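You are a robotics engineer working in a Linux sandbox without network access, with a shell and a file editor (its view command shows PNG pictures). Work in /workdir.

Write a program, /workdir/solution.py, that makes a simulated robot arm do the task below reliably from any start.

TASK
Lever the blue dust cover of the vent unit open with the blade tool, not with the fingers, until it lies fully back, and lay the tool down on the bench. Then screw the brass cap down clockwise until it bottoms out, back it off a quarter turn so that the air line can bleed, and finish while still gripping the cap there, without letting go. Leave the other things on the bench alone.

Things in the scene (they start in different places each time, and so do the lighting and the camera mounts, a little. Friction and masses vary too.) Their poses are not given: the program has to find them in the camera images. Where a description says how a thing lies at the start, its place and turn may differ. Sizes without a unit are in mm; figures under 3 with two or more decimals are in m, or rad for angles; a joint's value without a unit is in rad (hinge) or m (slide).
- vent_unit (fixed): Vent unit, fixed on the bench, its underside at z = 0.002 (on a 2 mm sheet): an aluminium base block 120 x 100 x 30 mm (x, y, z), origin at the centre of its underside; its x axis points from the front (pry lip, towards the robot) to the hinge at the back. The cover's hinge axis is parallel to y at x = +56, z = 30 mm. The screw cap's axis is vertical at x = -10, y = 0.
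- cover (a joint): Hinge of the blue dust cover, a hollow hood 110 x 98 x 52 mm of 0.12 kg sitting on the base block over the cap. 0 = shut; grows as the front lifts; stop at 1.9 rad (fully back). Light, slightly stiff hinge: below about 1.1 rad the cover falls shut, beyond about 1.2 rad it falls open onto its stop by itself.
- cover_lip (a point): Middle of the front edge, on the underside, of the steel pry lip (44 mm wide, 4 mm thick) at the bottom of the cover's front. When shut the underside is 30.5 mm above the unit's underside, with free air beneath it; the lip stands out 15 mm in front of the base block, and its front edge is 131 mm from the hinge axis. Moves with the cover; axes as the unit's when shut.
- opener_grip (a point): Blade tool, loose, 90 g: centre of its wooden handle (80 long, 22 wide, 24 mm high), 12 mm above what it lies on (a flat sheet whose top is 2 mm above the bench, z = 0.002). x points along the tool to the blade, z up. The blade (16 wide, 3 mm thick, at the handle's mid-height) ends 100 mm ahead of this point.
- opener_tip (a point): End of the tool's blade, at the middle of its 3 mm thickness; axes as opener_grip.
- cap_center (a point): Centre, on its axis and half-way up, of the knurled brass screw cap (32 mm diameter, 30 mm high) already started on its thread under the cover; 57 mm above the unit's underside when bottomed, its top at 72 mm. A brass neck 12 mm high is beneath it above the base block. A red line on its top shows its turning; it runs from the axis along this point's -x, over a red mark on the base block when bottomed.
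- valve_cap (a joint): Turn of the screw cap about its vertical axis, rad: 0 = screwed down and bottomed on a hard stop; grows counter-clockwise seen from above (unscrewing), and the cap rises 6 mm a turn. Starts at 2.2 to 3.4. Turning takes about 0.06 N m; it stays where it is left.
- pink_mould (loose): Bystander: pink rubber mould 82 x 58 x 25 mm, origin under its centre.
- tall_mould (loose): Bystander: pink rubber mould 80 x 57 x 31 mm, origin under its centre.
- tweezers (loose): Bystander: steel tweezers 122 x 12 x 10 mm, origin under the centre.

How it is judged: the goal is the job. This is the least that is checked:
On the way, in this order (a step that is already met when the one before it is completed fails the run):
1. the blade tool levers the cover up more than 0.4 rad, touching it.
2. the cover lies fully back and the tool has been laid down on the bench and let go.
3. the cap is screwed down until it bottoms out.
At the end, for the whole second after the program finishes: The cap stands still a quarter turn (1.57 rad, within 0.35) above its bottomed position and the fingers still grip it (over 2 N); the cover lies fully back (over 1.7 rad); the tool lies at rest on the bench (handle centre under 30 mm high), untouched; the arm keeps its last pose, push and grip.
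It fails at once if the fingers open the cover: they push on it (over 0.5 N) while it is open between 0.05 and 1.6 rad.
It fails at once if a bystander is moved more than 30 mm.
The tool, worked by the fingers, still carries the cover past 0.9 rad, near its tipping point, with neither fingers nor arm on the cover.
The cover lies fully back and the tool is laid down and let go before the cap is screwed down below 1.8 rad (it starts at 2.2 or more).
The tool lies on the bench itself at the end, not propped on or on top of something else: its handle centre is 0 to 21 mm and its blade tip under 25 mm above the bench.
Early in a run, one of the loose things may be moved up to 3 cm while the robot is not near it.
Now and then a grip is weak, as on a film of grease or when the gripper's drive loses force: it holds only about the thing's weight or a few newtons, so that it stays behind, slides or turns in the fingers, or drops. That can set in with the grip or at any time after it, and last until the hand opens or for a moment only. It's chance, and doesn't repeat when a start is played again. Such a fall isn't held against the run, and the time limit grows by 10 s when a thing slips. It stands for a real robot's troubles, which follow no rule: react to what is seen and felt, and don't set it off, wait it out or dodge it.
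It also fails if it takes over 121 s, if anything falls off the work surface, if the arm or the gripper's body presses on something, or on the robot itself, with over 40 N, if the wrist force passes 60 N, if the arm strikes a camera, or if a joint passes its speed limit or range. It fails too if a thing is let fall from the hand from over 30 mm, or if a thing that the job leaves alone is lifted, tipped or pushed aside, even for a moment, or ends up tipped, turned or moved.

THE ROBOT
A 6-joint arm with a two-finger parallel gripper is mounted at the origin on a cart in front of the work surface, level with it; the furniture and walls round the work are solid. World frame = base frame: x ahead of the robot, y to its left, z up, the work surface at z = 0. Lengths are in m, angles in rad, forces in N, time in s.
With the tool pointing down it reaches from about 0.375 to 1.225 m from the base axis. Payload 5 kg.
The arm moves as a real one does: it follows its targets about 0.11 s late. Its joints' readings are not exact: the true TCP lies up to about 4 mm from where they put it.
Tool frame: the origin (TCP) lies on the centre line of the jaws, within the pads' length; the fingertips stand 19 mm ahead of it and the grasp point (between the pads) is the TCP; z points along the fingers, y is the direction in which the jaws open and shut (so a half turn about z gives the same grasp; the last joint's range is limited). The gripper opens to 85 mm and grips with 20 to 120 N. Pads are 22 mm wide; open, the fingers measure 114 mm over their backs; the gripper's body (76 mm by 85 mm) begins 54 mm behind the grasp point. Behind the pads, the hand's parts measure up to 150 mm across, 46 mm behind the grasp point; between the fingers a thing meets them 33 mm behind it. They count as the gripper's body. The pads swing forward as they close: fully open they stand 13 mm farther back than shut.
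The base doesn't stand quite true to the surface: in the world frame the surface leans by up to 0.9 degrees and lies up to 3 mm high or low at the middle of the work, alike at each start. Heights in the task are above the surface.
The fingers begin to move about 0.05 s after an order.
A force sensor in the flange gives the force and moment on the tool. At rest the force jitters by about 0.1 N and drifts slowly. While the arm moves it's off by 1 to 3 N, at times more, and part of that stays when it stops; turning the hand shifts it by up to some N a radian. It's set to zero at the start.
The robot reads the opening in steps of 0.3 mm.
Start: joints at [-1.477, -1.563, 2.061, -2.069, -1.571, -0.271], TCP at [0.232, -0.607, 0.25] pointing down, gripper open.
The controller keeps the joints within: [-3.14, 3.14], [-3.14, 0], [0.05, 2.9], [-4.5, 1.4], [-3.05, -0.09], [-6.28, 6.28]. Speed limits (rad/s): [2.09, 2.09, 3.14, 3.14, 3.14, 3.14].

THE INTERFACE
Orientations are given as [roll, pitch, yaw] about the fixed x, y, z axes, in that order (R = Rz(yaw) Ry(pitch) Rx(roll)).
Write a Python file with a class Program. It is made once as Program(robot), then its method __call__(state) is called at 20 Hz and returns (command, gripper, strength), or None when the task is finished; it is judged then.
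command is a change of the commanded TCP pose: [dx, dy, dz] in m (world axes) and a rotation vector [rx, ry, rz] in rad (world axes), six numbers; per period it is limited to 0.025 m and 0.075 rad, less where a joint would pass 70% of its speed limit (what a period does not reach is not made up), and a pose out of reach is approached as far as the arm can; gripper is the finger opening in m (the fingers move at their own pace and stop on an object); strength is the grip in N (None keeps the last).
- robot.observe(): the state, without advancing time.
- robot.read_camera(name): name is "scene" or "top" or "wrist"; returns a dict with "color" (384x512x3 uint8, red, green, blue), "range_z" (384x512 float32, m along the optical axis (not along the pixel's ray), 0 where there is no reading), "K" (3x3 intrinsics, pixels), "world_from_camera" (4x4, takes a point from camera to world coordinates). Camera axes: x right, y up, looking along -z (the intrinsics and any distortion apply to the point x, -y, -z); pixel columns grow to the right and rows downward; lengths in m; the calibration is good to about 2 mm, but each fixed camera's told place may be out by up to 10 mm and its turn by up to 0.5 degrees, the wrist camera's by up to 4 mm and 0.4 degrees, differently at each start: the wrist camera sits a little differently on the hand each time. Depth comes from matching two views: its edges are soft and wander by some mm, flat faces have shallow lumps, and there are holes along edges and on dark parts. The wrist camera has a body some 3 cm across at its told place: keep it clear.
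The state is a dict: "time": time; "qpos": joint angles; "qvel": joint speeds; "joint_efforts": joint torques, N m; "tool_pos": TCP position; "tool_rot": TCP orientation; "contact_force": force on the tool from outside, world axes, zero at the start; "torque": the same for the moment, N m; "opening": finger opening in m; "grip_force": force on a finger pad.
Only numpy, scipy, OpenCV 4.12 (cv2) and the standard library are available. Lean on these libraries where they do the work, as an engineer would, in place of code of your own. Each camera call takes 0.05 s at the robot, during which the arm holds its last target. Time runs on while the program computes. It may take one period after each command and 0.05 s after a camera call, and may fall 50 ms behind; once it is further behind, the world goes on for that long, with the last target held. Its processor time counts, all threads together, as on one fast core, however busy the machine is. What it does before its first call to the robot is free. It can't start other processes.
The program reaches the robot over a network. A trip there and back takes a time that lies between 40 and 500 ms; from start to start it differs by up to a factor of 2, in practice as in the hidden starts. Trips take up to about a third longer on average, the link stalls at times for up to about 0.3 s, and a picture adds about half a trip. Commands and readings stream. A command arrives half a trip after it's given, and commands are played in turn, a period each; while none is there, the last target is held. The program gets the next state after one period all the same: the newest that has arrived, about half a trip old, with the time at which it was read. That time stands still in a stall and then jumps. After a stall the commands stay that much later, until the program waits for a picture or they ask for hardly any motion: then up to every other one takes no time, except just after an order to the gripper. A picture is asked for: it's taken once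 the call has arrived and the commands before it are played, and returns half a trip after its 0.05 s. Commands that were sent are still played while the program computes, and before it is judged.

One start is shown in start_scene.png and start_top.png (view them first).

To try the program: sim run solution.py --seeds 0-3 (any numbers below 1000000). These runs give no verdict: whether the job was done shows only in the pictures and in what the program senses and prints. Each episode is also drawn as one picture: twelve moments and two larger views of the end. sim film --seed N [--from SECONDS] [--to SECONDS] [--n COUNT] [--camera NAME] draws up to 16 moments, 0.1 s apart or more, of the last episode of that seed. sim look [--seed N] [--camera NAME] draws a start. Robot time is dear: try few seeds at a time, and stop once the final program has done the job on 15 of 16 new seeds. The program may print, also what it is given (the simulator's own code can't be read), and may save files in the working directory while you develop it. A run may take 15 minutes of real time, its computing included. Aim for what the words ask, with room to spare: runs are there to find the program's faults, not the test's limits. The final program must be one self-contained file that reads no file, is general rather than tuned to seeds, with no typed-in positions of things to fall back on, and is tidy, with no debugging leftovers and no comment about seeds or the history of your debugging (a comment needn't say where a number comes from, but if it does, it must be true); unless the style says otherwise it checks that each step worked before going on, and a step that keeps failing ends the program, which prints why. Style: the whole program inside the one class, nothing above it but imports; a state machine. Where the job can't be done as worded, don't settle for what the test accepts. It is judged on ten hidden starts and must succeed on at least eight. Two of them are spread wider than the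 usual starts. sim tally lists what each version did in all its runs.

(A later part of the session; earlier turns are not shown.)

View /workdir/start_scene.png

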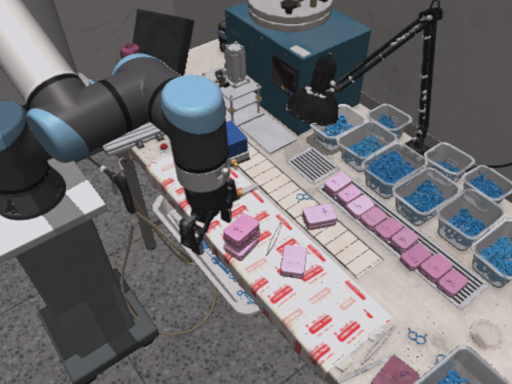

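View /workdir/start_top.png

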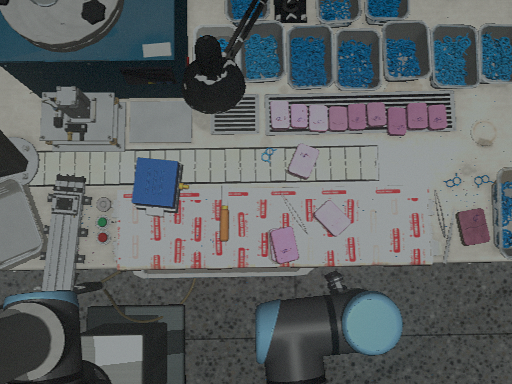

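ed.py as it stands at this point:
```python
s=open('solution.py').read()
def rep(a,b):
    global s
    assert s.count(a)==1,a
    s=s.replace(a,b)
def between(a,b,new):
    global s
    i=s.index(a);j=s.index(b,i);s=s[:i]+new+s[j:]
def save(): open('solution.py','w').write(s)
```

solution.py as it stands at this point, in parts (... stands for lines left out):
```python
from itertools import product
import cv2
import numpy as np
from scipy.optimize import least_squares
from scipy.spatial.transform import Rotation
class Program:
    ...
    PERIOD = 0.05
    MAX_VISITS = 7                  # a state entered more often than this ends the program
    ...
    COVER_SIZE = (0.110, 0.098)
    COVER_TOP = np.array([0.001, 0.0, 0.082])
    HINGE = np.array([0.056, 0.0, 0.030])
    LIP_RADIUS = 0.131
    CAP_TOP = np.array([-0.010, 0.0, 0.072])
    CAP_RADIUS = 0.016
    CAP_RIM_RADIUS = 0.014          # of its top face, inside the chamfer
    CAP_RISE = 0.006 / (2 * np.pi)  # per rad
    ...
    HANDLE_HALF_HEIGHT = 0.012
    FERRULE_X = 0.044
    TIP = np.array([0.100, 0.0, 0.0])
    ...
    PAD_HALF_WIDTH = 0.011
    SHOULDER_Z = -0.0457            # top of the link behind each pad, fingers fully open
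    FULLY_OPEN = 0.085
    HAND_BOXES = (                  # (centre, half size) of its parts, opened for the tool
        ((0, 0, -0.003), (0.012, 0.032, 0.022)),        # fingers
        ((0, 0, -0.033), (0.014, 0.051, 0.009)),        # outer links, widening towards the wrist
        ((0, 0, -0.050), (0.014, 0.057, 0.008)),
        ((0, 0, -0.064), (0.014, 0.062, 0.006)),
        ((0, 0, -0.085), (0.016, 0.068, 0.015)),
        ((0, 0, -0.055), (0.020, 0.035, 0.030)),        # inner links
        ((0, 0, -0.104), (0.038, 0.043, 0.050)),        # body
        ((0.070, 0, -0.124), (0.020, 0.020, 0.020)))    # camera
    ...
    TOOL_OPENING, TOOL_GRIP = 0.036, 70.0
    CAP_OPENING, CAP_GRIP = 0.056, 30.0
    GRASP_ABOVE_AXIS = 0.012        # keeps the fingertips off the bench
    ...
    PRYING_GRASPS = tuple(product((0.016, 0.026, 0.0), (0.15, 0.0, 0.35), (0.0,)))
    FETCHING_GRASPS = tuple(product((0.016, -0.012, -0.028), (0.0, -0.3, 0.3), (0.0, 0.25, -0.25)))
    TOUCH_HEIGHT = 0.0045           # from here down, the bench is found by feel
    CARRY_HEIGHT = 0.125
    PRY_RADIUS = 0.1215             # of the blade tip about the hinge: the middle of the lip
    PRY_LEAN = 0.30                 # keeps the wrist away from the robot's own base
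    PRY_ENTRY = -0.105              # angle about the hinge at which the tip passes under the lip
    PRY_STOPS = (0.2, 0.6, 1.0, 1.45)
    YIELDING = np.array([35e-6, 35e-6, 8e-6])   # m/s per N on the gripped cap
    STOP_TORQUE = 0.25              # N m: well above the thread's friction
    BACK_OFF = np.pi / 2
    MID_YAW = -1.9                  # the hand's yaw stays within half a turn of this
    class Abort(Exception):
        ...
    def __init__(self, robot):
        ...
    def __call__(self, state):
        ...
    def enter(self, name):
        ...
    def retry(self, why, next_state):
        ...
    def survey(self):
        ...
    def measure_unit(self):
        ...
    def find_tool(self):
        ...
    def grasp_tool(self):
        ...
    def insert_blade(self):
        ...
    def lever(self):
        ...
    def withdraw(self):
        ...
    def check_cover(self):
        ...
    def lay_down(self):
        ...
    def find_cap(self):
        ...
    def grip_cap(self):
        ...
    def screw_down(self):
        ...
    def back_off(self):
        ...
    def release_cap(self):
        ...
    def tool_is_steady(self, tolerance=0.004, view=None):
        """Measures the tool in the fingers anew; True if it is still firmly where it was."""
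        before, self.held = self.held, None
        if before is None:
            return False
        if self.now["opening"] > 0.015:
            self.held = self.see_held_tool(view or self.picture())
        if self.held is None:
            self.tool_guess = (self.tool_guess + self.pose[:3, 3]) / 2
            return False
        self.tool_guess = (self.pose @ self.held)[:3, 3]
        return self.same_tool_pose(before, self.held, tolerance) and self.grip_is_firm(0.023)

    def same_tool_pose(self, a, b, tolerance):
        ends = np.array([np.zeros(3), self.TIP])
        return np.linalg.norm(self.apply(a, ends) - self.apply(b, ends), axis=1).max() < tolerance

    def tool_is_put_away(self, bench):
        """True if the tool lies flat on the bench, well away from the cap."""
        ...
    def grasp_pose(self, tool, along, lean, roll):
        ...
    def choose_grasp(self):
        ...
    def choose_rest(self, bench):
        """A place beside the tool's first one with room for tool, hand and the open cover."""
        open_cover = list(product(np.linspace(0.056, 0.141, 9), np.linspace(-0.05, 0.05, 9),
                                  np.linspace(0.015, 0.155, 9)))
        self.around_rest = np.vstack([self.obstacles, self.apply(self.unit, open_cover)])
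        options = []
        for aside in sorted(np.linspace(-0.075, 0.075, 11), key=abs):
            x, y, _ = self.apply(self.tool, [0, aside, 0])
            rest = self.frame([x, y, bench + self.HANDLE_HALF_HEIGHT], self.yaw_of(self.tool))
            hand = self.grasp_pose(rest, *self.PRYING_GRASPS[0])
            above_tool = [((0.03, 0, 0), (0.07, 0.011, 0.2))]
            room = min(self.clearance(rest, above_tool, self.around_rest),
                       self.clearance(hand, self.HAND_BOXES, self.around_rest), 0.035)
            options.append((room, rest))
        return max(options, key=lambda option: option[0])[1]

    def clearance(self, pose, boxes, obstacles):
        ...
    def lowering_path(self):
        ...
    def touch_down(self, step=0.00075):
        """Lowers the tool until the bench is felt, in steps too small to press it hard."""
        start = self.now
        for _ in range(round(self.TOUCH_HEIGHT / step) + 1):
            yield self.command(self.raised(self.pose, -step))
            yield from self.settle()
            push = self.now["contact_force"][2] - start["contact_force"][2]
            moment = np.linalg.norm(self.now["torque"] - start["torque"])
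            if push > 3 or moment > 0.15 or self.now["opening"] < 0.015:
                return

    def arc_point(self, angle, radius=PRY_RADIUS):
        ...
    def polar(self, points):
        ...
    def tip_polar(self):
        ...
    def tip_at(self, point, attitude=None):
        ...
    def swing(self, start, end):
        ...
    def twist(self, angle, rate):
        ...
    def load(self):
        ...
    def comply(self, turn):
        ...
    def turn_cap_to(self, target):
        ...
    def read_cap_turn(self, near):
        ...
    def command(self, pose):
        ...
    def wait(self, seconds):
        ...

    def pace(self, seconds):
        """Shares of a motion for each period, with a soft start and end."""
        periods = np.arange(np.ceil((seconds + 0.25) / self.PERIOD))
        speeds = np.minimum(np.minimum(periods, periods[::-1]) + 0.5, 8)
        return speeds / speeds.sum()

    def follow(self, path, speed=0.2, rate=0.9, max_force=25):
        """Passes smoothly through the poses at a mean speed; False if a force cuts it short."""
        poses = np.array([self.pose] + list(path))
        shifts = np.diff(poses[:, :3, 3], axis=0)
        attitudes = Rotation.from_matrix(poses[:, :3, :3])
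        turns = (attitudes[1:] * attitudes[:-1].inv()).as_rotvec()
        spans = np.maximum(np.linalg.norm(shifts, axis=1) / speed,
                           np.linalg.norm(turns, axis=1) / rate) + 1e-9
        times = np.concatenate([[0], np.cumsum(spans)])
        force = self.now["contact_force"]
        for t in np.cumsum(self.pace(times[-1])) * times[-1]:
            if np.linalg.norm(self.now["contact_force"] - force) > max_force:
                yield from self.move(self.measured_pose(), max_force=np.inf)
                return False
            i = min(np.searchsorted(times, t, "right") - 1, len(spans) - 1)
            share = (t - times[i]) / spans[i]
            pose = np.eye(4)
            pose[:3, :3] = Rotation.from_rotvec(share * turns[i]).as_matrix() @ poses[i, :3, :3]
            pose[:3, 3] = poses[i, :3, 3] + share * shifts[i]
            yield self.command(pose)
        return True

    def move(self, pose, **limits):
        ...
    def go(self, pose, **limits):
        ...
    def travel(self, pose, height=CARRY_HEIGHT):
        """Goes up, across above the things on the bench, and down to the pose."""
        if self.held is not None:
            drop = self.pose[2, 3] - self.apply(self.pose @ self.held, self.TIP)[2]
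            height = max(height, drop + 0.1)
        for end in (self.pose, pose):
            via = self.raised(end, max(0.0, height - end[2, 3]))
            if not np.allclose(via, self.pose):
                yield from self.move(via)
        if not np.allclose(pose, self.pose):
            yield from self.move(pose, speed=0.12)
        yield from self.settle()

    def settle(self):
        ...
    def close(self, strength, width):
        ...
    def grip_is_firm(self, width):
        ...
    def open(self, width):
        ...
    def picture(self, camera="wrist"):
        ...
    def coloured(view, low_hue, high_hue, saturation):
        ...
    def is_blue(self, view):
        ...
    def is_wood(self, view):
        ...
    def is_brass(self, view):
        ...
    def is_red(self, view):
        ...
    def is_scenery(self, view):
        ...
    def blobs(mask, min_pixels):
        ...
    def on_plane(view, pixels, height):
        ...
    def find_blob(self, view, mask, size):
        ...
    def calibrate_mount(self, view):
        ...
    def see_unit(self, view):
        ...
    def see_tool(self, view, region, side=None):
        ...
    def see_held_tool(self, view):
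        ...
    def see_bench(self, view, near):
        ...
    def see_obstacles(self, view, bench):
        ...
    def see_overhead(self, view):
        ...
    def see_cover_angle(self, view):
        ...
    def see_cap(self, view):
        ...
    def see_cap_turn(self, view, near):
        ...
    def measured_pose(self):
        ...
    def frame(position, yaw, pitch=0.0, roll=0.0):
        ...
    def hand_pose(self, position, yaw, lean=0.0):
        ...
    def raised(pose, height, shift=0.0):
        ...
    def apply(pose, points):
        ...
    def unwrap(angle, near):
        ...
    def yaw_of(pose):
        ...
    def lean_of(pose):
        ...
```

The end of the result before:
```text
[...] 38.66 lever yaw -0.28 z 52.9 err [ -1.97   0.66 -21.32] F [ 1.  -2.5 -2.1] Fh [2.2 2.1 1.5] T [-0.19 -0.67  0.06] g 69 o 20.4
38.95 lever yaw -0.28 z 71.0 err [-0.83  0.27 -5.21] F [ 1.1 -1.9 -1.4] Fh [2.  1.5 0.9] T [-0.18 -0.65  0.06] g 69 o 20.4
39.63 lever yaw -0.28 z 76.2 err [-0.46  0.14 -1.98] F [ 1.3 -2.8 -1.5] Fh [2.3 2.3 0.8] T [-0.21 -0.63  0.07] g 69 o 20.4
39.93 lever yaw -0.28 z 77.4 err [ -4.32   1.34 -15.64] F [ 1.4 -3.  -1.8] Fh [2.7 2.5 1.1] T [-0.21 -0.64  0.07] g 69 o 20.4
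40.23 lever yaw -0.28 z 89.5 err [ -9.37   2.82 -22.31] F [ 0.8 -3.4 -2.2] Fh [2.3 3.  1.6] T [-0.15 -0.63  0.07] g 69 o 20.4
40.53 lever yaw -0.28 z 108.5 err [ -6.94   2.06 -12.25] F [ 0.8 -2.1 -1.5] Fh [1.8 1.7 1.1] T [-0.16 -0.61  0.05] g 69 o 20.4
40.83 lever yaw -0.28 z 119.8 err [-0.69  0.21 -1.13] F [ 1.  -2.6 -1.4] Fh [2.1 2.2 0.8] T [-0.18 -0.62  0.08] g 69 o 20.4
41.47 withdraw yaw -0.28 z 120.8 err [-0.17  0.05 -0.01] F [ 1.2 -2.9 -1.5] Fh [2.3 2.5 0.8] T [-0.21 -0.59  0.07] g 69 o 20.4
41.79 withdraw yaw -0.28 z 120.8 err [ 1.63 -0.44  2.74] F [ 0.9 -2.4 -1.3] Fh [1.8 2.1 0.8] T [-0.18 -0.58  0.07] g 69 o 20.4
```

```bash
cd /workdir; python3 - <<'E'
from ed import *
rep('''            drop = self.pose[2, 3] - self.apply(self.pose @ self.held, self.TIP)[2]
            height = max(height, drop + 0.1)
''','''            tip = self.apply(self.held, self.TIP)
            dip = max(-end[2, :3] @ tip for end in (self.pose, pose))
            height = max(height, dip + self.COVER_TOP[2] + 0.02)
''')
save()
E
cat solution.py; awk 'length>100' solution.py; python3 -m pyflakes solution.py
```

```text
from itertools import product

import cv2
import numpy as np
from scipy.optimize import least_squares
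from scipy.spatial.transform import Rotation


class Program:
    """Levers the vent unit's cover open with the blade tool, then sets the screw cap.

    A state machine: each state is a generator method that yields one arm command per
    period and returns the name of the next state. Poses are 4x4 matrices, in m and rad.
    """

    PERIOD = 0.05
    MAX_VISITS = 7                  # a state entered more often than this ends the program

    # Vent unit, in its own frame.
    COVER_SIZE = (0.110, 0.098)
    COVER_TOP = np.array([0.001, 0.0, 0.082])
    HINGE = np.array([0.056, 0.0, 0.030])
    LIP_RADIUS = 0.131
    CAP_TOP = np.array([-0.010, 0.0, 0.072])
    CAP_RADIUS = 0.016
    CAP_RIM_RADIUS = 0.014          # of its top face, inside the chamfer
    CAP_RISE = 0.006 / (2 * np.pi)  # per rad

    # Blade tool, in the frame of its handle's centre.
    HANDLE_HALF_HEIGHT = 0.012
    FERRULE_X = 0.044
    TIP = np.array([0.100, 0.0, 0.0])

    # Hand, in the tool frame of the robot.
    PAD_HALF_WIDTH = 0.011
    SHOULDER_Z = -0.0457            # top of the link behind each pad, fingers fully open
    FULLY_OPEN = 0.085
    HAND_BOXES = (                  # (centre, half size) of its parts, opened for the tool
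        ((0, 0, -0.003), (0.012, 0.032, 0.022)),        # fingers
        ((0, 0, -0.033), (0.014, 0.051, 0.009)),        # outer links, widening towards the wrist
        ((0, 0, -0.050), (0.014, 0.057, 0.008)),
        ((0, 0, -0.064), (0.014, 0.062, 0.006)),
        ((0, 0, -0.085), (0.016, 0.068, 0.015)),
        ((0, 0, -0.055), (0.020, 0.035, 0.030)),        # inner links
        ((0, 0, -0.104), (0.038, 0.043, 0.050)),        # body
        ((0.070, 0, -0.124), (0.020, 0.020, 0.020)))    # camera

    # Choices.
    TOOL_OPENING, TOOL_GRIP = 0.036, 70.0
    CAP_OPENING, CAP_GRIP = 0.056, 30.0
    GRASP_ABOVE_AXIS = 0.012        # keeps the fingertips off the bench
    # Grasps as (place along the handle, lean, roll), the best first. Those for fetching
    # only serve to get the tool out of a tight place.
    PRYING_GRASPS = tuple(product((0.016, 0.026, 0.0), (0.15, 0.0, 0.35), (0.0,)))
    FETCHING_GRASPS = tuple(product((0.016, -0.012, -0.028), (0.0, -0.3, 0.3), (0.0, 0.25, -0.25)))
    TOUCH_HEIGHT = 0.0045           # from here down, the bench is found by feel
    CARRY_HEIGHT = 0.125
    PRY_RADIUS = 0.1215             # of the blade tip about the hinge: the middle of the lip
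    PRY_LEAN = 0.30                 # keeps the wrist away from the robot's own base
    PRY_ENTRY = -0.105              # angle about the hinge at which the tip passes under the lip
    PRY_STOPS = (0.2, 0.6, 1.0, 1.45)
    YIELDING = np.array([35e-6, 35e-6, 8e-6])   # m/s per N on the gripped cap
    STOP_TORQUE = 0.25              # N m: well above the thread's friction
    BACK_OFF = np.pi / 2
    MID_YAW = -1.9                  # the hand's yaw stays within half a turn of this

    class Abort(Exception):
        """The job can't go on; the message says why."""

    def __init__(self, robot):
        self.robot = robot
        self.states = {name: getattr(self, name) for name in (
            "survey", "measure_unit", "find_tool", "grasp_tool", "insert_blade", "lever",
            "withdraw", "check_cover", "lay_down", "find_cap", "grip_cap", "screw_down",
            "back_off", "release_cap")}
        self.visits = dict.fromkeys(self.states, 0)
        self.state, self.action = "survey", None
        self.now = None                 # latest reading of the robot
        self.home = self.pose = None    # start pose and commanded pose of the hand
        self.opening, self.strength = self.FULLY_OPEN, self.TOOL_GRIP
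        self.mount = None               # hand_from_camera as told
        self.mount_error = np.zeros(3)  # its offset, measured on the fingers
        self.unit = self.tool = self.rest = None
        self.unit_guess = self.tool_guess = None
        self.overhead = None            # points of the tall things behind the work
        self.obstacles = None           # points of all that the hand must miss around the tool
        self.around_rest = None         # the same around its resting place
        self.held = None                # hand_from_tool while the tool is gripped
        self.cover_open = False
        self.cap_top = self.cap_turn = None
        self.bottom_turn = None         # cap_turn as seen on the hard stop
        self.unloaded = None            # force reading before the fingers close on the cap

    def __call__(self, state):
        self.now = state
        if self.pose is None:
            self.home = self.pose = self.measured_pose()
        try:
            while self.state != "done":
                if self.action is None:
                    self.action = self.enter(self.state)
                try:
                    return next(self.action), self.opening, self.strength
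                except StopIteration as finished:
                    self.state, self.action = finished.value, None
            print("Done: cover open, tool laid down, cap held a quarter turn above its stop.")
        except self.Abort as reason:
            print(f"Stopped in state {self.state}: {reason}")
            self.state = "done"
        return None

    def enter(self, name):
        self.visits[name] += 1
        allowed = self.MAX_VISITS * (2 if name == "find_tool" else 1)
        if self.visits[name] > allowed:
            raise self.Abort(f"still no success after {allowed} tries")
        return self.states[name]()

    def retry(self, why, next_state):
        print(f"{self.now['time']:.1f} s, {self.state}: {why}")
        return next_state

    # ------------------------------------------------------------------ states

    def survey(self):
        """Finds the cover, and the tool, roughly in the overhead picture."""
        yield from self.go(self.home)
        view = self.picture("top")
        if self.mount is None:
            told = self.robot.read_camera("wrist")["world_from_camera"]
            self.mount = np.linalg.inv(self.measured_pose()) @ told
        height = view["points"][..., 2]
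        if self.unit is None:
            blue = self.is_blue(view) & (np.abs(height - self.COVER_TOP[2]) < 0.03)
            self.unit_guess = self.find_blob(view, blue, self.COVER_SIZE)
            if self.unit_guess is None:
                return self.retry("no cover in the overhead picture", "survey")
        wood = self.is_wood(view) & (height > -0.02) & (height < 0.12)
        self.tool_guess = self.find_blob(view, wood, (0.076, 0.022))
        if self.tool_guess is None:
            return self.retry("no tool in the overhead picture", "survey")
        self.overhead = self.see_overhead(view)
        return "measure_unit" if self.unit is None else "find_tool"

    def measure_unit(self):
        """Calibrates the wrist camera and measures the shut cover from straight above."""
        x, y, _ = self.unit_guess
        yield from self.go(self.hand_pose([x - 0.045, y, 0.21], 0.0), speed=0.3)
        self.calibrate_mount(self.picture())
        self.unit = self.see_unit(self.picture())
        if self.unit is None:
            return self.retry("the cover's outline doesn't fit", "survey")
        return "find_tool"

    def find_tool(self):
        """Measures the loose tool, and decides whether it has to be picked up."""
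        self.opening = self.TOOL_OPENING
        x, y, _ = self.tool_guess
        for height in (0.17, 0.30):
            yield from self.travel(self.hand_pose([x - 0.01, y, height], 0.0))
            view = self.picture()
            self.tool = self.see_tool(view, self.is_scenery(view))
            if self.tool is not None:
                break
        else:
            return self.retry("the tool isn't where it was expected", "survey")
        self.tool_guess = self.tool[:3, 3]
        if np.linalg.norm(self.tool_guess[:2] - [x, y]) > 0.06:
            return "find_tool"
        bench = self.see_bench(view, self.tool_guess)
        self.obstacles = np.vstack([self.overhead, self.see_obstacles(view, bench)])
        if self.rest is None:
            self.rest = self.choose_rest(bench)
        if self.cover_open and self.tool_is_put_away(bench):
            return "find_cap"
        return "grasp_tool"

    def grasp_tool(self):
        """Grips the handle, lifts it a little and checks that it came along."""
        yield from self.go(self.raised(self.choose_grasp()[0], 0.08))
        view = self.picture()
        seen = self.see_tool(view, self.is_scenery(view))
        if seen is None or not self.same_tool_pose(seen, self.tool, 0.012):
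            return self.retry("the tool has moved", "find_tool")
        self.tool = seen
        nearby = self.see_obstacles(view, self.see_bench(view, seen[:3, 3]))
        self.obstacles = np.vstack([self.obstacles, nearby])
        grasp, clearance, prying = self.choose_grasp()
        if clearance < 0.001:
            return self.retry("no room for the fingers round the handle", "find_tool")
        yield from self.move(self.raised(grasp, 0.025), speed=0.1)
        if not (yield from self.go(grasp, speed=0.03, max_force=12)):
            yield from self.go(self.raised(grasp, 0.08))
            return self.retry("the fingers met something", "find_tool")
        if not (yield from self.close(self.TOOL_GRIP, 0.023)):
            yield from self.open(self.TOOL_OPENING)
            return self.retry("no firm grip on the handle", "find_tool")
        self.held = np.linalg.inv(grasp) @ self.tool
        yield from self.go(self.raised(grasp, 0.011), speed=0.04)
        if not self.tool_is_steady(0.006):
            if self.held is not None:
                yield from self.go(grasp, speed=0.03, max_force=10)
            self.held, self.tool_guess = None, self.tool[:3, 3]
            yield from self.open(self.TOOL_OPENING)
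            return self.retry("the tool slipped on lifting", "find_tool")
        return "insert_blade" if prying and not self.cover_open else "lay_down"

    def insert_blade(self):
        """Brings the blade in front of the unit and slides it under the lip."""
        lean = max(self.PRY_LEAN, self.lean_of(self.pose))
        attitude = self.hand_pose(np.zeros(3), self.yaw_of(self.unit), lean)
        before_lip = self.arc_point(self.PRY_ENTRY, self.LIP_RADIUS + 0.015)
        yield from self.travel(self.raised(self.tip_at(before_lip, attitude), 0.03))
        if not self.tool_is_steady():
            return self.retry("the tool slipped on the way", "lay_down")
        for point in (before_lip, self.arc_point(self.PRY_ENTRY)):
            if not (yield from self.go(self.tip_at(point), speed=0.04, max_force=10)):
                return self.retry("the blade met something", "withdraw")
        return "lever"

    def lever(self):
        """Carries the lip round the hinge on the blade's tip, checking the grip on the way."""
        angle = self.tip_polar()[0]
        for stop in self.PRY_STOPS:
            free = yield from self.swing(angle, stop)
            angle = stop
            if not (self.tool_is_steady() and free):
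                why = "the tool slipped" if free else "the blade is blocked"
                may_be_open = free and stop > (0.9 if self.held is None else 1.2)
                return self.retry(why, "check_cover" if may_be_open else "withdraw")
        return "check_cover"

    def withdraw(self):
        """Lets the cover down again and takes the blade out from under it."""
        if self.held is not None:
            angle, radius = self.tip_polar()
            if radius < self.LIP_RADIUS + 0.005:
                low = np.clip(angle, self.PRY_ENTRY, 0.0)
                if angle > low:
                    yield from self.go(self.tip_at(self.arc_point(angle)), speed=0.05)
                    yield from self.swing(angle, low)
                outside = self.arc_point(low, self.LIP_RADIUS + 0.015)
                yield from self.go(self.tip_at(outside), speed=0.05)
            self.tool_is_steady()
        return "lay_down"

    def check_cover(self):
        """Looks whether the cover has fallen on to its stop."""
        yield from self.move(self.raised(self.pose, 0.01, -0.025 * self.unit[:3, 0]))
        above = self.apply(self.unit, [-0.04, 0.0, 0.19])
        yield from self.go(self.hand_pose(above, self.yaw_of(self.unit), -0.25))
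        view = self.picture()
        self.cover_open = self.see_cover_angle(view) > 1.75
        self.tool_is_steady(view=view)
        return "lay_down" if self.cover_open else self.retry("the cover isn't open", "lay_down")

    def lay_down(self):
        """Carries the tool, if it is still held, to its resting place and lets go of it."""
        if self.held is not None:
            yield from self.travel(self.raised(self.lowering_path()[0], 0.02))
            self.tool_is_steady()
        if self.held is not None:
            start, *pivoting = self.lowering_path()
            yield from self.go(start, speed=0.04, max_force=10)
            if pivoting and self.now["opening"] > 0.015:
                yield from self.follow(pivoting, speed=0.015, max_force=30)
                yield from self.settle()
            yield from self.touch_down()
            self.held, self.tool_guess = None, self.rest[:3, 3]
        yield from self.open(self.TOOL_OPENING)
        return "find_tool"

    def find_cap(self):
        """Measures the cap's place and turn from just above it."""
        self.opening = self.CAP_OPENING
        above = self.apply(self.unit, self.CAP_TOP + [0, 0, 0.055])
        yield from self.travel(self.hand_pose(above, -np.pi / 2), 0.20)
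        view = self.picture()
        self.cap_top = self.see_cap(view)
        self.cap_turn = None if self.cap_top is None else self.see_cap_turn(view, 2.8)
        if self.cap_turn is None:
            return self.retry("the cap and its red line can't be seen", "find_cap")
        return "grip_cap"

    def grip_cap(self):
        """Grips the cap so that the camera stays on the robot's side while it turns."""
        grip = self.hand_pose(self.cap_top - [0, 0, 0.012], self.cap_turn - 4.5)
        if self.pose[2, 3] > grip[2, 3] + 0.02:
            yield from self.move(self.raised(grip, 0.04))
        if not (yield from self.go(grip, speed=0.04, max_force=12)):
            yield from self.go(self.raised(grip, 0.05))
            return self.retry("the fingers met something", "find_cap")
        yield from self.wait(0.15)
        self.unloaded = self.now["contact_force"]
        if not (yield from self.close(self.CAP_GRIP, 2 * self.CAP_RADIUS)):
            return self.retry("no firm grip on the cap", "release_cap")
        return "screw_down" if self.bottom_turn is None else "back_off"

    def screw_down(self):
        """Turns clockwise until the stop is felt, with the red line at its mark."""
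        if self.cap_turn > 0.3:
            if not (yield from self.turn_cap_to(0.2)):
< truncated lines 303-539 >
...(self, pose, **limits):
        """Moves to the pose and waits until the arm is there."""
        free = yield from self.move(pose, **limits)
        yield from self.settle()
        return free

    def travel(self, pose, height=CARRY_HEIGHT):
        """Goes up, across above the things on the bench, and down to the pose."""
        if self.held is not None:
            tip = self.apply(self.held, self.TIP)
            dip = max(-end[2, :3] @ tip for end in (self.pose, pose))
            height = max(height, dip + self.COVER_TOP[2] + 0.02)
        for end in (self.pose, pose):
            via = self.raised(end, max(0.0, height - end[2, 3]))
            if not np.allclose(via, self.pose):
                yield from self.move(via)
        if not np.allclose(pose, self.pose):
            yield from self.move(pose, speed=0.12)
        yield from self.settle()

    def settle(self):
        """Waits until the readings show the arm at rest on its commanded pose."""
        began = self.now["time"]
        while True:
            yield np.zeros(6)
            error = np.linalg.inv(self.pose) @ self.measured_pose()
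            there = (np.linalg.norm(error[:3, 3]) < 0.0004
                     and Rotation.from_matrix(error[:3, :3]).magnitude() < 0.004)
            waited = self.now["time"] - began
            still = np.abs(self.now["qvel"]).max() < 0.01
            if there or (still and waited > 1.2) or waited > 3:
                return

    def close(self, strength, width):
        """Closes the fingers; True if they hold something of this width firmly."""
        self.opening, self.strength = 0.0, strength
        began, firm = self.now["time"], 0
        while firm < 5 and self.now["time"] - began < 2.5:
            yield np.zeros(6)
            firm = firm + 1 if self.grip_is_firm(width) else 0
        return firm > 0

    def grip_is_firm(self, width):
        return (abs(self.now["opening"] - width) < 0.005
                and self.now["grip_force"] > 0.4 * self.strength)

    def open(self, width):
        self.opening = width
        began = self.now["time"]
        while abs(self.now["opening"] - width) > 0.002:
            if self.now["time"] - began > 3:
                raise self.Abort("the fingers don't open")
            yield np.zeros(6)

    # ------------------------------------------------------------------ vision

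    def picture(self, camera="wrist"):
        """Takes a picture and gives each pixel its colour, ray and world point."""
        shot = self.robot.read_camera(camera)
        world, depth, K = shot["world_from_camera"].copy(), shot["range_z"], shot["K"]
        view = {"hsv": cv2.cvtColor(shot["color"], cv2.COLOR_RGB2HSV)}
        if camera == "wrist":
            view["hand"] = world @ np.linalg.inv(self.mount)
            world[:3, 3] -= view["hand"][:3, :3] @ self.mount_error
        rows, columns = np.indices(depth.shape, dtype=np.float32)
        rays = cv2.merge([(columns - np.float32(K[0, 2])) / np.float32(K[0, 0]),
                          (np.float32(K[1, 2]) - rows) / np.float32(K[1, 1]),
                          np.full_like(rows, -1)])
        view["eye"], view["rays"] = world[:3, 3], cv2.transform(rays, world[:3, :3])
        depth_or_nan = np.where(depth > 0, depth, np.float32(np.nan))
        view["points"] = view["rays"] * depth_or_nan[..., None] + np.float32(view["eye"])
        step = cv2.morphologyEx(cv2.medianBlur(depth, 3), cv2.MORPH_GRADIENT, np.ones((3, 3)))
        view["solid"] = (depth > 0) & (step < 0.03 * depth)   # not on a soft depth edge
        return view

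    @staticmethod
    def coloured(view, low_hue, high_hue, saturation):
        return cv2.inRange(view["hsv"], (low_hue, saturation, 12), (high_hue, 255, 255)) > 0

    def is_blue(self, view):
        return self.coloured(view, 98, 124, 80)

    def is_wood(self, view):
        return self.coloured(view, 8, 17, 70)

    def is_brass(self, view):
        return self.coloured(view, 17, 35, 60)

    def is_red(self, view):
        return self.coloured(view, 0, 7, 100) | self.coloured(view, 168, 180, 100)

    def is_scenery(self, view):
        """Pixels that don't show the hand itself."""
        return view["points"][..., 2] < view["hand"][2, 3] - 0.035

    @staticmethod
    def blobs(mask, min_pixels):
        """Connected parts of the mask, the largest first."""
        _, labels, stats, _ = cv2.connectedComponentsWithStats(mask.astype(np.uint8))
        areas = stats[1:, cv2.CC_STAT_AREA]
        return [labels == i + 1 for i in np.argsort(-areas)[:8] if areas[i] >= min_pixels]

    @staticmethod
    def on_plane(view, pixels, height):
        """x and y where the pixels' rays meet a level plane."""
        rays = view["rays"][pixels]
        return view["eye"][:2] + rays[:, :2] * ((height - view["eye"][2]) / rays[:, 2:])

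    def find_blob(self, view, mask, size):
        """Centre of the part of the mask that is most like a rectangle of this size."""
        best, least = None, 0.04
        for blob in self.blobs(mask, 60):
            height = np.median(view["points"][blob][:, 2])
            centre, sides, _ = cv2.minAreaRect(np.float32(self.on_plane(view, blob, height)))
            misfit = np.abs(np.sort(sides)[::-1] - size).sum()
            if misfit < least:
                best, least = np.array([*centre, height]), misfit
        return best

    def calibrate_mount(self, view):
        """Measures the wrist camera's offset on the fully open fingers."""
        points = self.apply(np.linalg.inv(view["hand"]), view["points"][view["solid"]])
        x, y, z = points[points[:, 2] < 0].T
        pads = (z > -0.025) & (z < -0.008) & (np.abs(y) < 0.055)
        if min((pads & (y < 0)).sum(), (pads & (y > 0)).sum()) < 50:
            raise self.Abort("the wrist camera doesn't see the fingers")
        front = np.percentile(x[pads], 85)
        pads &= x > front - 0.006
        middle = (np.percentile(y[pads & (y < 0)], 80) + np.percentile(y[pads & (y > 0)], 20)) / 2
        shoulders = ((np.abs(np.abs(y - middle) - 0.055) < 0.003) & (z < -0.035)
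                     & (np.abs(x - front + 0.006) < 0.003))
        level = np.median(z[shoulders]) if shoulders.any() else self.SHOULDER_Z
        offset = [front - self.PAD_HALF_WIDTH, middle, level - self.SHOULDER_Z]
        self.mount_error = np.clip(self.mount_error + offset, -0.005, 0.005)

    def see_unit(self, view):
        """The unit's pose from the outline of the shut cover's top."""
        height = view["points"][..., 2]
        for blob in self.blobs(self.is_blue(view), 5000):
            top = np.nanmedian(height[blob])
            outline = cv2.morphologyEx(np.uint8(blob), cv2.MORPH_OPEN, np.ones((5, 5))) > 0
            corners = cv2.boxPoints(cv2.minAreaRect(np.float32(self.on_plane(view, outline, top))))
            short, long = sorted(np.diff(corners[:3], axis=0), key=np.linalg.norm)
            if np.abs(np.linalg.norm([long, short], axis=1) - self.COVER_SIZE).max() < 0.005:
                centre = corners.mean(axis=0)
                ahead = long * np.sign(long @ centre)
                unit = self.frame([*centre, top], np.arctan2(ahead[1], ahead[0]))
                return self.raised(unit, 0, -unit[:3, :3] @ self.COVER_TOP)
        return None

    def see_tool(self, view, region, side=None):
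        """The tool's pose from the top of its wooden handle and the brass ferrule at its front."""
        for blob in self.blobs(self.is_wood(view) & view["solid"] & region, 300):
            wood = view["points"][blob]
            line = cv2.fitLine(wood, cv2.DIST_L2, 0, 1e-4, 1e-3).ravel()
            across = np.cross([0, 0, 1], line[:3]) if side is None else side
            across = across / np.linalg.norm(across)
            offsets = (wood - line[3:]) @ across
            middle = np.percentile(offsets, [3, 97]).mean()
            ridge = wood[np.abs(offsets - middle) < 0.005]
            if len(ridge) < 50:
                continue
            ridge = np.float32(ridge - np.outer((ridge - line[3:]) @ across - middle, across))
            for _ in range(4):
                axis, centre = cv2.fitLine(ridge, cv2.DIST_L2, 0, 1e-4, 1e-3).reshape(2, 3)
                misfit = np.linalg.norm(np.cross(ridge - centre, axis), axis=1)
                ridge = ridge[misfit <= np.percentile(misfit, 88)]
            brass = view["points"][self.is_brass(view) & view["solid"]] - centre
            brass = brass[(np.linalg.norm(np.cross(brass, axis), axis=1) < 0.009)
                          & (np.abs(np.abs(brass @ axis) - 0.04) < 0.03)]
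            if len(brass) < 20 or np.ptp(ridge @ axis) < 0.025:
                continue
            ferrule = np.median(brass @ axis)
            axis = axis * np.sign(ferrule)
            up = np.cross(axis, across)
            up *= np.sign(up @ (view["eye"] - centre))
            tool = np.eye(4)
            tool[:3, :3] = np.column_stack([axis, np.cross(up, axis), up])
            tool[:3, 3] = (centre + (abs(ferrule) - self.FERRULE_X) * axis
                           - self.HANDLE_HALF_HEIGHT * up)
            return tool
        return None

    def see_held_tool(self, view):
        """hand_from_tool, or None if the handle isn't between the pads."""
        to_hand = np.linalg.inv(view["hand"])
        local = cv2.transform(view["points"], to_hand[:3])
        between = (np.abs(local[..., 1]) < 0.013) & (local[..., 2] < 0.08)
        tool = self.see_tool(view, between, side=view["hand"][:3, 1])
        if tool is None or np.linalg.norm((to_hand @ tool)[:3, 3]) > 0.06:
            return None
        return to_hand @ tool

    def see_bench(self, view, near):
        """Height of the surface around a point."""
        points = view["points"][view["solid"]][::5]
        around = (np.linalg.norm(points[:, :2] - near[:2], axis=1) < 0.1)
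        heights = points[around & (np.abs(points[:, 2]) < 0.02), 2]
        if not len(heights):
            raise self.Abort("the bench can't be seen around the tool")
        return np.median(heights)

    def see_obstacles(self, view, bench):
        """Points of everything that stands on the bench, but for the tool."""
        standing = view["solid"] & self.is_scenery(view) & (view["points"][..., 2] > bench + 0.004)
        standing = cv2.morphologyEx(np.uint8(standing), cv2.MORPH_OPEN, np.ones((2, 2))) > 0
        points = view["points"][::2, ::2][standing[::2, ::2]]
        x, y, _ = self.apply(np.linalg.inv(self.tool), points).T
        own = (np.abs(y) < 0.019) & (x > -0.055) & (x < 0.112)
        points = points[~own & (np.hypot(x, y) < 0.2)]
        return np.unique(np.round(points / 0.003), axis=0) * 0.003

    def see_overhead(self, view):
        """Tall things behind the work, extended downwards since the hand comes from above."""
        points = view["points"][view["solid"]]
        near = np.linalg.norm(points[:, :2] - self.tool_guess[:2], axis=1) < 0.3
        tall = points[near & (points[:, 2] > 0.12) & (points[:, 0] > self.unit_guess[0])]
        swept = np.vstack([tall - [0, 0, drop] for drop in (0.0, 0.04, 0.08, 0.12)])
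        return np.unique(np.round(swept / 0.01), axis=0) * 0.01

    def see_cover_angle(self, view):
        """The cover's opening: the least angle about the hinge at which it is seen."""
        points = view["points"][self.is_blue(view) & view["solid"]]
        angle, radius = self.polar(points)
        beside = np.abs(self.apply(np.linalg.inv(self.unit), points)[:, 1])
        angle = angle[(radius > 0.03) & (radius < 0.125) & (beside < 0.055) & (angle > 0)]
        return np.percentile(angle, 3) if len(angle) > 50 else 0.0

    def see_cap(self, view):
        """Centre of the cap's top, or None if no cap is seen where the unit has it.

        The far part of its rim, which stands out against the base, refines the place.
        """
        expected = self.apply(self.unit, self.CAP_TOP)
        offset = view["points"] - np.float32(expected)
        brass = self.is_brass(view)
        top = brass & (np.linalg.norm(offset, axis=2) < 0.011)
        if top.sum() < 200:
            return None
        height = np.median(view["points"][top][:, 2])
        blob = max(self.blobs(brass, 200), key=lambda part: (part & top).sum())
        contours, _ = cv2.findContours(np.uint8(blob), cv2.RETR_EXTERNAL, cv2.CHAIN_APPROX_NONE)
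        columns, rows = max(contours, key=len)[:, 0].T
        rim = self.on_plane(view, (rows, columns), height)
        away = (expected - view["eye"])[:2]
        rim = rim[(rim - expected[:2]) @ away > 0.005 * np.linalg.norm(away)]
        if len(rim) < 20:
            return np.array([*expected[:2], height])
        fit = least_squares(lambda c: np.linalg.norm(rim - c, axis=1) - self.CAP_RIM_RADIUS,
                            expected[:2], loss="cauchy", f_scale=0.0005, x_scale=0.001)
        good = np.median(np.abs(fit.fun)) < 0.001 and np.linalg.norm(fit.x - expected[:2]) < 0.005
        return np.array([*(fit.x if good else expected[:2]), height])

    def see_cap_turn(self, view, near):
        """The cap's turn above its stop by the red line, within half a turn of `near`."""
        red = self.is_red(view)
        spokes = self.on_plane(view, red, self.cap_top[2]) - self.cap_top[:2]
        low = view["points"][red][:, 2] < self.cap_top[2] - 0.008
        spokes = spokes[(np.linalg.norm(spokes, axis=1) < self.CAP_RADIUS) & ~low]
        if len(spokes) < 25:
            return None
        line = cv2.fitLine(np.float32(spokes * 1000), cv2.DIST_HUBER, 0, 0.01, 0.001).ravel()
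        x, y = line[:2] * np.sign(line[:2] @ line[2:])
        return self.unwrap(np.arctan2(-y, -x) - self.yaw_of(self.unit), near)

    # ------------------------------------------------------------------ geometry

    def measured_pose(self):
        pose = np.eye(4)
        pose[:3, :3] = Rotation.from_euler("xyz", self.now["tool_rot"]).as_matrix()
        pose[:3, 3] = self.now["tool_pos"]
        return pose

    @staticmethod
    def frame(position, yaw, pitch=0.0, roll=0.0):
        pose = np.eye(4)
        pose[:3, :3] = Rotation.from_euler("xyz", [roll, pitch, yaw]).as_matrix()
        pose[:3, 3] = position
        return pose

    def hand_pose(self, position, yaw, lean=0.0):
        """Fingers down and the camera towards `yaw`; `lean` tips the wrist that way too."""
        return self.frame(position, yaw, lean, np.pi)

    @staticmethod
    def raised(pose, height, shift=0.0):
        pose = pose.copy()
        pose[:3, 3] += np.array([0, 0, height]) + shift
        return pose

    @staticmethod
    def apply(pose, points):
        return np.asarray(points) @ pose[:3, :3].T + pose[:3, 3]

    @staticmethod
    def unwrap(angle, near):
        return near + (angle - near + np.pi) % (2 * np.pi) - np.pi

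    @staticmethod
    def yaw_of(pose):
        return np.arctan2(pose[1, 0], pose[0, 0])

    @staticmethod
    def lean_of(pose):
        return np.arcsin(-pose[2, 0])
```

```bash
cd /workdir; python3 - <<'E'
from ed import *
import ed
between("        before, self.held = self.held, None","    def same_tool_pose",'''        before = self.held
        if before is None:
            return False
        seen = self.see_held_tool(view or self.picture()) if self.fingers_apart() else None
        self.now = self.robot.observe()
        if not self.fingers_apart():
            self.held, self.tool_guess = None, (self.tool_guess + self.pose[:3, 3]) / 2
            return False
        if seen is None:
            return False
        self.held, self.tool_guess = seen, (self.pose @ seen)[:3, 3]
        return (self.same_tool_pose(before, seen, tolerance)
                and self.grip_is_firm(self.HANDLE_WIDTH))

''')
rep("self.close(self.TOOL_GRIP, 0.023)","self.close(self.TOOL_GRIP, self.HANDLE_WIDTH)")
rep("    HANDLE_HALF_HEIGHT = 0.012\n","    HANDLE_WIDTH = 0.022\n    HANDLE_HALF_HEIGHT = 0.012\n")
rep("(0.076, 0.022)","(0.076, self.HANDLE_WIDTH)")
between("            yield from self.go(start, speed=0.04","            yield from self.touch_down()",'''            free = yield from self.go(start, speed=0.04, max_force=10)
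            if free and pivoting and self.fingers_apart():
                free = yield from self.follow(pivoting, speed=0.015, max_force=30)
                yield from self.settle()
            if not free:
                return self.retry("the tool met something too early", "lay_down")
''')
rep('or self.now["opening"] < 0.015:','or not self.fingers_apart():')
rep('''    def grip_is_firm(''','''    def fingers_apart(self):
        return self.now["opening"] > 0.015

    def grip_is_firm(''')
between("        for end in (self.pose, pose):\n            via","    def settle",'''        legs = [(self.raised(end, max(0.0, height - end[2, 3])), 0.2) for end in (self.pose, pose)]
        for goal, speed in legs + [(pose, 0.12)]:
            if np.allclose(goal, self.pose):
                continue
            if not (yield from self.move(goal, speed=speed)):
                raise self.Abort("the hand ran into something")
        yield from self.settle()

''')
rep("rate=0.9, max_force=25","rate=0.9, max_force=30")
rep('''        if self.pose[2, 3] > grip[2, 3] + 0.02:
            yield from self.move(self.raised(grip, 0.04))
''','''        from_above = self.pose[2, 3] > grip[2, 3] + 0.02
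        yield from self.move(self.raised(grip, 0.04 if from_above else 0.0))
''')
rep("self.cap_turn - 4.5)","self.CAP_END_YAW + self.cap_turn)")
rep("    BACK_OFF =","    CAP_END_YAW = -4.5              # of the hand when the cap bottoms out\n    BACK_OFF =")
rep("self.see_cap_turn(view, 2.8)","self.see_cap_turn(view, 2.8)")
rep('''        self.cap_turn = None if self.cap_top is None else self.see_cap_turn(view, 2.8)
        if self.cap_turn is None:
''','''        if self.cap_top is not None:
            self.cap_turn = self.see_cap_turn(view, self.CAP_USUAL_TURN)
        if self.cap_top is None or self.cap_turn is None:
''')
rep("    CAP_RISE =","    CAP_USUAL_TURN = 2.8            # the middle of the range in which it starts\n    CAP_RISE =")
rep('''        open_cover = list(product(np.linspace(0.056, 0.141, 9), np.linspace(-0.05, 0.05, 9),
                                  np.linspace(0.015, 0.155, 9)))
''','''        open_cover = list(product(*(np.linspace(*span, 9) for span in self.OPEN_COVER_SPANS)))
''')
rep("    HINGE =","    OPEN_COVER_SPANS = ((0.056, 0.141), (-0.05, 0.05), (0.015, 0.155))   # x, y, z\n    HINGE =")
save()
E
awk 'length>100' solution.py; sed -n 300,530p solution.py; sim run solution.py --seeds 100-103
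```

```text
        yield from self.wait(0.15)
        self.unloaded = self.now["contact_force"]
        if not (yield from self.close(self.CAP_GRIP, 2 * self.CAP_RADIUS)):
            return self.retry("no firm grip on the cap", "release_cap")
        return "screw_down" if self.bottom_turn is None else "back_off"

    def screw_down(self):
        """Turns clockwise until the stop is felt, with the red line at its mark."""
        if self.cap_turn > 0.3:
            if not (yield from self.turn_cap_to(0.2)):
                return self.retry("the cap didn't follow the fingers", "release_cap")
        felt = yield from self.twist(-self.cap_turn - 0.25, rate=0.12)
        self.cap_turn = self.read_cap_turn(0.0)
        if not felt or abs(self.cap_turn) > 0.15:
            return self.retry("the cap's stop wasn't felt", "release_cap")
        self.bottom_turn = self.cap_turn
        return "back_off"

    def back_off(self):
        """Turns the cap a quarter turn back and keeps hold of it."""
        target = self.bottom_turn + self.BACK_OFF
        for _ in range(3):
            if not (yield from self.turn_cap_to(target)):
                return self.retry("the cap didn't follow the fingers", "release_cap")
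            if abs(self.cap_turn - target) < 0.03:
                break
        yield from self.wait(0.5)
        if not self.grip_is_firm(2 * self.CAP_RADIUS):
            return self.retry("the grip on the cap is weak", "release_cap")
        return "done"

    def release_cap(self):
        """Opens the fingers for a fresh grip."""
        yield from self.open(self.CAP_OPENING)
        self.cap_turn = self.read_cap_turn(self.cap_turn)
        return "grip_cap"

    # ------------------------------------------------------------------ tool and cap handling

    def tool_is_steady(self, tolerance=0.004, view=None):
        """Measures the tool in the fingers anew; True if it is still firmly where it was."""
        before = self.held
        if before is None:
            return False
        seen = self.see_held_tool(view or self.picture()) if self.fingers_apart() else None
        self.now = self.robot.observe()
        if not self.fingers_apart():
            self.held, self.tool_guess = None, (self.tool_guess + self.pose[:3, 3]) / 2
            return False
        if seen is None:
            return False
        self.held, self.tool_guess = seen, (self.pose @ seen)[:3, 3]
        return (self.same_tool_pose(before, seen, tolerance)
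                and self.grip_is_firm(self.HANDLE_WIDTH))

    def same_tool_pose(self, a, b, tolerance):
        ends = np.array([np.zeros(3), self.TIP])
        return np.linalg.norm(self.apply(a, ends) - self.apply(b, ends), axis=1).max() < tolerance

    def tool_is_put_away(self, bench):
        """True if the tool lies flat on the bench, well away from the cap."""
        ends = self.apply(self.tool, np.array([[-0.04, 0, 0], self.TIP]))
        flat = np.abs(ends[:, 2] - bench - self.HANDLE_HALF_HEIGHT).max() < 0.005
        cap = self.apply(self.unit, self.CAP_TOP)
        return flat and np.linalg.norm((ends - cap)[:, :2], axis=1).min() > 0.05

    def grasp_pose(self, tool, along, lean, roll):
        height = self.GRASP_ABOVE_AXIS + 0.025 * abs(roll)
        point = self.apply(tool, [along, 0, 0]) + [0, 0, height]
        return self.frame(point, self.yaw_of(tool), lean, np.pi + roll)

    def choose_grasp(self):
        """The best grasp with room to spare: its pose, clearance and whether it suits prying."""
        options = []
        for grasp in self.PRYING_GRASPS + self.FETCHING_GRASPS:
            pose = self.grasp_pose(self.tool, *grasp)
            room = self.clearance(pose, self.HAND_BOXES, self.obstacles)
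            prying = grasp in self.PRYING_GRASPS
            score = min(room, 0.010) + 0.004 * prying - 0.008 * abs(grasp[2])
            options.append((score, pose, room, prying))
        return max(options, key=lambda option: option[0])[1:]

    def choose_rest(self, bench):
        """A place beside the tool's first one with room for tool, hand and the open cover."""
        open_cover = list(product(*(np.linspace(*span, 9) for span in self.OPEN_COVER_SPANS)))
        self.around_rest = np.vstack([self.obstacles, self.apply(self.unit, open_cover)])
        options = []
        for aside in sorted(np.linspace(-0.075, 0.075, 11), key=abs):
            x, y, _ = self.apply(self.tool, [0, aside, 0])
            rest = self.frame([x, y, bench + self.HANDLE_HALF_HEIGHT], self.yaw_of(self.tool))
            hand = self.grasp_pose(rest, *self.PRYING_GRASPS[0])
            above_tool = [((0.03, 0, 0), (0.07, 0.011, 0.2))]
            room = min(self.clearance(rest, above_tool, self.around_rest),
                       self.clearance(hand, self.HAND_BOXES, self.around_rest), 0.035)
            options.append((room, rest))
        return max(options, key=lambda option: option[0])[1]

    def clearance(self, pose, boxes, obstacles):
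        """Distance from the obstacles to boxes (centre, half size) given in the pose's frame."""
        local = self.apply(np.linalg.inv(pose), obstacles)
        gaps = [np.linalg.norm(np.maximum(np.abs(local - centre) - half, 0), axis=1)
                for centre, half in boxes]
        return np.min(gaps, initial=0.1)

    def lowering_path(self):
        """Hand poses that bring the tool level and just above its resting place.

        The hand leans as far as there is room to level a tool that has turned in the
        fingers; for the remainder the tool is pivoted about its lower end on the bench.
        """
        level = np.arctan2(-self.held[2, 0], self.held[0, 0])
        pivot = self.apply(np.linalg.inv(self.held), [0, 0, self.GRASP_ABOVE_AXIS])[0]
        for lean in np.linspace(np.clip(level, -0.6, 0.4), 0.15, 5):
            hand = self.grasp_pose(self.rest, pivot, lean, 0.0)
            if self.clearance(hand, self.HAND_BOXES, self.around_rest) > 0.008:
                break
        hang = hand[:3, :3] @ self.apply(self.held, [pivot, 0, 0])
        hang[2] = min(hang[2], -self.GRASP_ABOVE_AXIS)
        hand[:3, 3] = self.apply(self.rest, [pivot, 0, self.TOUCH_HEIGHT]) - hang
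        droop = lean - level
        arm = (self.TIP[0] if droop > 0 else -0.04) - pivot
        angles = np.linspace(droop, 0, 12) if abs(droop) > 0.02 else [0.0]
        return [self.raised(hand, arm * np.sin(a), arm * (1 - np.cos(a)) * self.rest[:3, 0])
                for a in angles]

    def touch_down(self, step=0.00075):
        """Lowers the tool until the bench is felt, in steps too small to press it hard."""
        start = self.now
        for _ in range(round(self.TOUCH_HEIGHT / step) + 1):
            yield self.command(self.raised(self.pose, -step))
            yield from self.settle()
            push = self.now["contact_force"][2] - start["contact_force"][2]
            moment = np.linalg.norm(self.now["torque"] - start["torque"])
            if push > 3 or moment > 0.15 or not self.fingers_apart():
                return

    def arc_point(self, angle, radius=PRY_RADIUS):
        """World point at this angle and radius about the cover's hinge."""
        spoke = np.array([-np.cos(angle), 0, np.sin(angle)])
        return self.apply(self.unit, self.HINGE + radius * spoke)

    def polar(self, points):
        """Angle and radius of world points about the cover's hinge."""
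        x, _, z = (self.apply(np.linalg.inv(self.unit), points) - self.HINGE).T
        return np.arctan2(z, -x), np.hypot(x, z)

    def tip_polar(self):
        return self.polar(self.apply(self.pose @ self.held, self.TIP))

    def tip_at(self, point, attitude=None):
        """Hand pose that puts the blade's tip at the point."""
        pose = self.pose if attitude is None else attitude
        return self.raised(pose, 0, point - self.apply(pose @ self.held, self.TIP))

    def swing(self, start, end):
        path = [self.tip_at(self.arc_point(angle)) for angle in np.linspace(start, end, 12)]
        free = yield from self.follow(path, speed=0.06, max_force=12)
        yield from self.settle()
        return free

    def twist(self, angle, rate):
        """Turns the gripped cap, pausing while it is pushed hard; True if the stop is felt.

        The torque reading drifts as the hand turns, so the stop is told by a sharp rise.
        """
        steps = list(angle * self.pace(abs(angle) / rate)) + [0.0] * 8
        torques, felt = [], False
        deadline = self.now["time"] + abs(angle) / rate + 6
        while steps and not felt and self.now["time"] < deadline:
            if not self.grip_is_firm(2 * self.CAP_RADIUS):
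                break
            yield self.comply(steps.pop(0) if np.linalg.norm(self.load()) < 20 else 0.0)
            torques.append(self.now["torque"][2])
            felt = angle < 0 and torques[-1] - min(torques[-12:]) > self.STOP_TORQUE
        yield from self.wait(0.2)
        self.cap_top[:2] = self.pose[:2, 3]
        return felt

    def load(self):
        return self.now["contact_force"] - self.unloaded

    def comply(self, turn):
        """One period's turn along the cap's thread, giving way to the force on the hand."""
        shift = self.YIELDING * self.load() * self.PERIOD + [0, 0, self.CAP_RISE * turn]
        return self.command(self.hand_pose(self.pose[:3, 3] + shift, self.yaw_of(self.pose) + turn))

    def turn_cap_to(self, target):
        """Turns the gripped cap to the target; True if the red line shows that it followed."""
        yield from self.twist(target - self.cap_turn, rate=0.6)
        self.cap_turn = self.read_cap_turn((target + self.cap_turn) / 2)
        return abs(self.cap_turn - target) < 0.2

    def read_cap_turn(self, near):
        for _ in range(3):
            turn = self.see_cap_turn(self.picture(), near)
            if turn is not None:
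                self.cap_top[2] += self.CAP_RISE * (turn - self.cap_turn)
                return turn
        raise self.Abort("the cap's red line can't be seen")

    # ------------------------------------------------------------------ motion

    def command(self, pose):
        turn = Rotation.from_matrix(pose[:3, :3] @ self.pose[:3, :3].T).as_rotvec()
        step = np.concatenate([pose[:3, 3] - self.pose[:3, 3], turn])
        self.pose = pose
        return step

    def wait(self, seconds):
        for _ in range(round(seconds / self.PERIOD)):
            yield np.zeros(6)

    def pace(self, seconds):
        """Shares of a motion for each period, with a soft start and end."""
        periods = np.arange(np.ceil((seconds + 0.25) / self.PERIOD))
        speeds = np.minimum(np.minimum(periods, periods[::-1]) + 0.5, 8)
        return speeds / speeds.sum()

    def follow(self, path, speed=0.2, rate=0.9, max_force=30):
        """Passes smoothly through the poses at a mean speed; False if a force cuts it short."""
        poses = np.array([self.pose] + list(path))
        shifts = np.diff(poses[:, :3, 3], axis=0)
        attitudes = Rotation.from_matrix(poses[:, :3, :3])
        turns = (attitudes[1:] * attitudes[:-1].inv()).as_rotvec()
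        spans = np.maximum(np.linalg.norm(shifts, axis=1) / speed,
                           np.linalg.norm(turns, axis=1) / rate) + 1e-9
        times = np.concatenate([[0], np.cumsum(spans)])
        force = self.now["contact_force"]
        for t in np.cumsum(self.pace(times[-1])) * times[-1]:
            if np.linalg.norm(self.now["contact_force"] - force) > max_force:
                yield from self.move(self.measured_pose(), max_force=np.inf)
seed 100: ran (34.39 s)
  peaks (forces smoothed over 0.04 s; joint_speed as a share of its limit): {'wrist_N': 3.17, 'joint_speed': 0.29}
  printed:
    7.6 s, grasp_tool: no room for the fingers round the handle
    11.4 s, grasp_tool: no room for the fingers round the handle
    15.2 s, grasp_tool: no room for the fingers round the handle
    19.0 s, grasp_tool: no room for the fingers round the handle
    22.8 s, grasp_tool: no room for the fingers round the handle
    26.6 s, grasp_tool: no room for the fingers round the handle
    30.4 s, grasp_tool: no room for the fingers round the handle
    Stopped in state grasp_tool: still no success after 7 tries
seed 101: ran (59.32 s)
  peaks (forces smoothed over 0.04 s; joint_speed as a share of its limit): {'wrist_N': 18.43, 'joint_speed': 0.38}
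  printed:
    Done: cover open, tool laid down, cap held a quarter turn above its stop.
seed 102: ran (62.22 s)
  peaks (forces smoothed over 0.04 s; joint_speed as a share of its limit): {'wrist_N': 18.01, 'joint_speed': 0.39}
  printed:
    Done: cover open, tool laid down, cap held a quarter turn above its stop.
seed 103: ran (81.01 s)
  peaks (forces smoothed over 0.04 s; joint_speed as a share of its limit): {'wrist_N': 19.4, 'joint_speed': 0.39}
  printed:
    Done: cover open, tool laid down, cap held a quarter turn above its stop.
seed 100 drawn, picture: /workdir/pics/film_29_100.png
seed 101 drawn, picture: /workdir/pics/film_29_101.png
seed 102 drawn, picture: /workdir/pics/film_29_102.png
seed 103 drawn, picture: /workdir/pics/film_29_103.png
4 run
```

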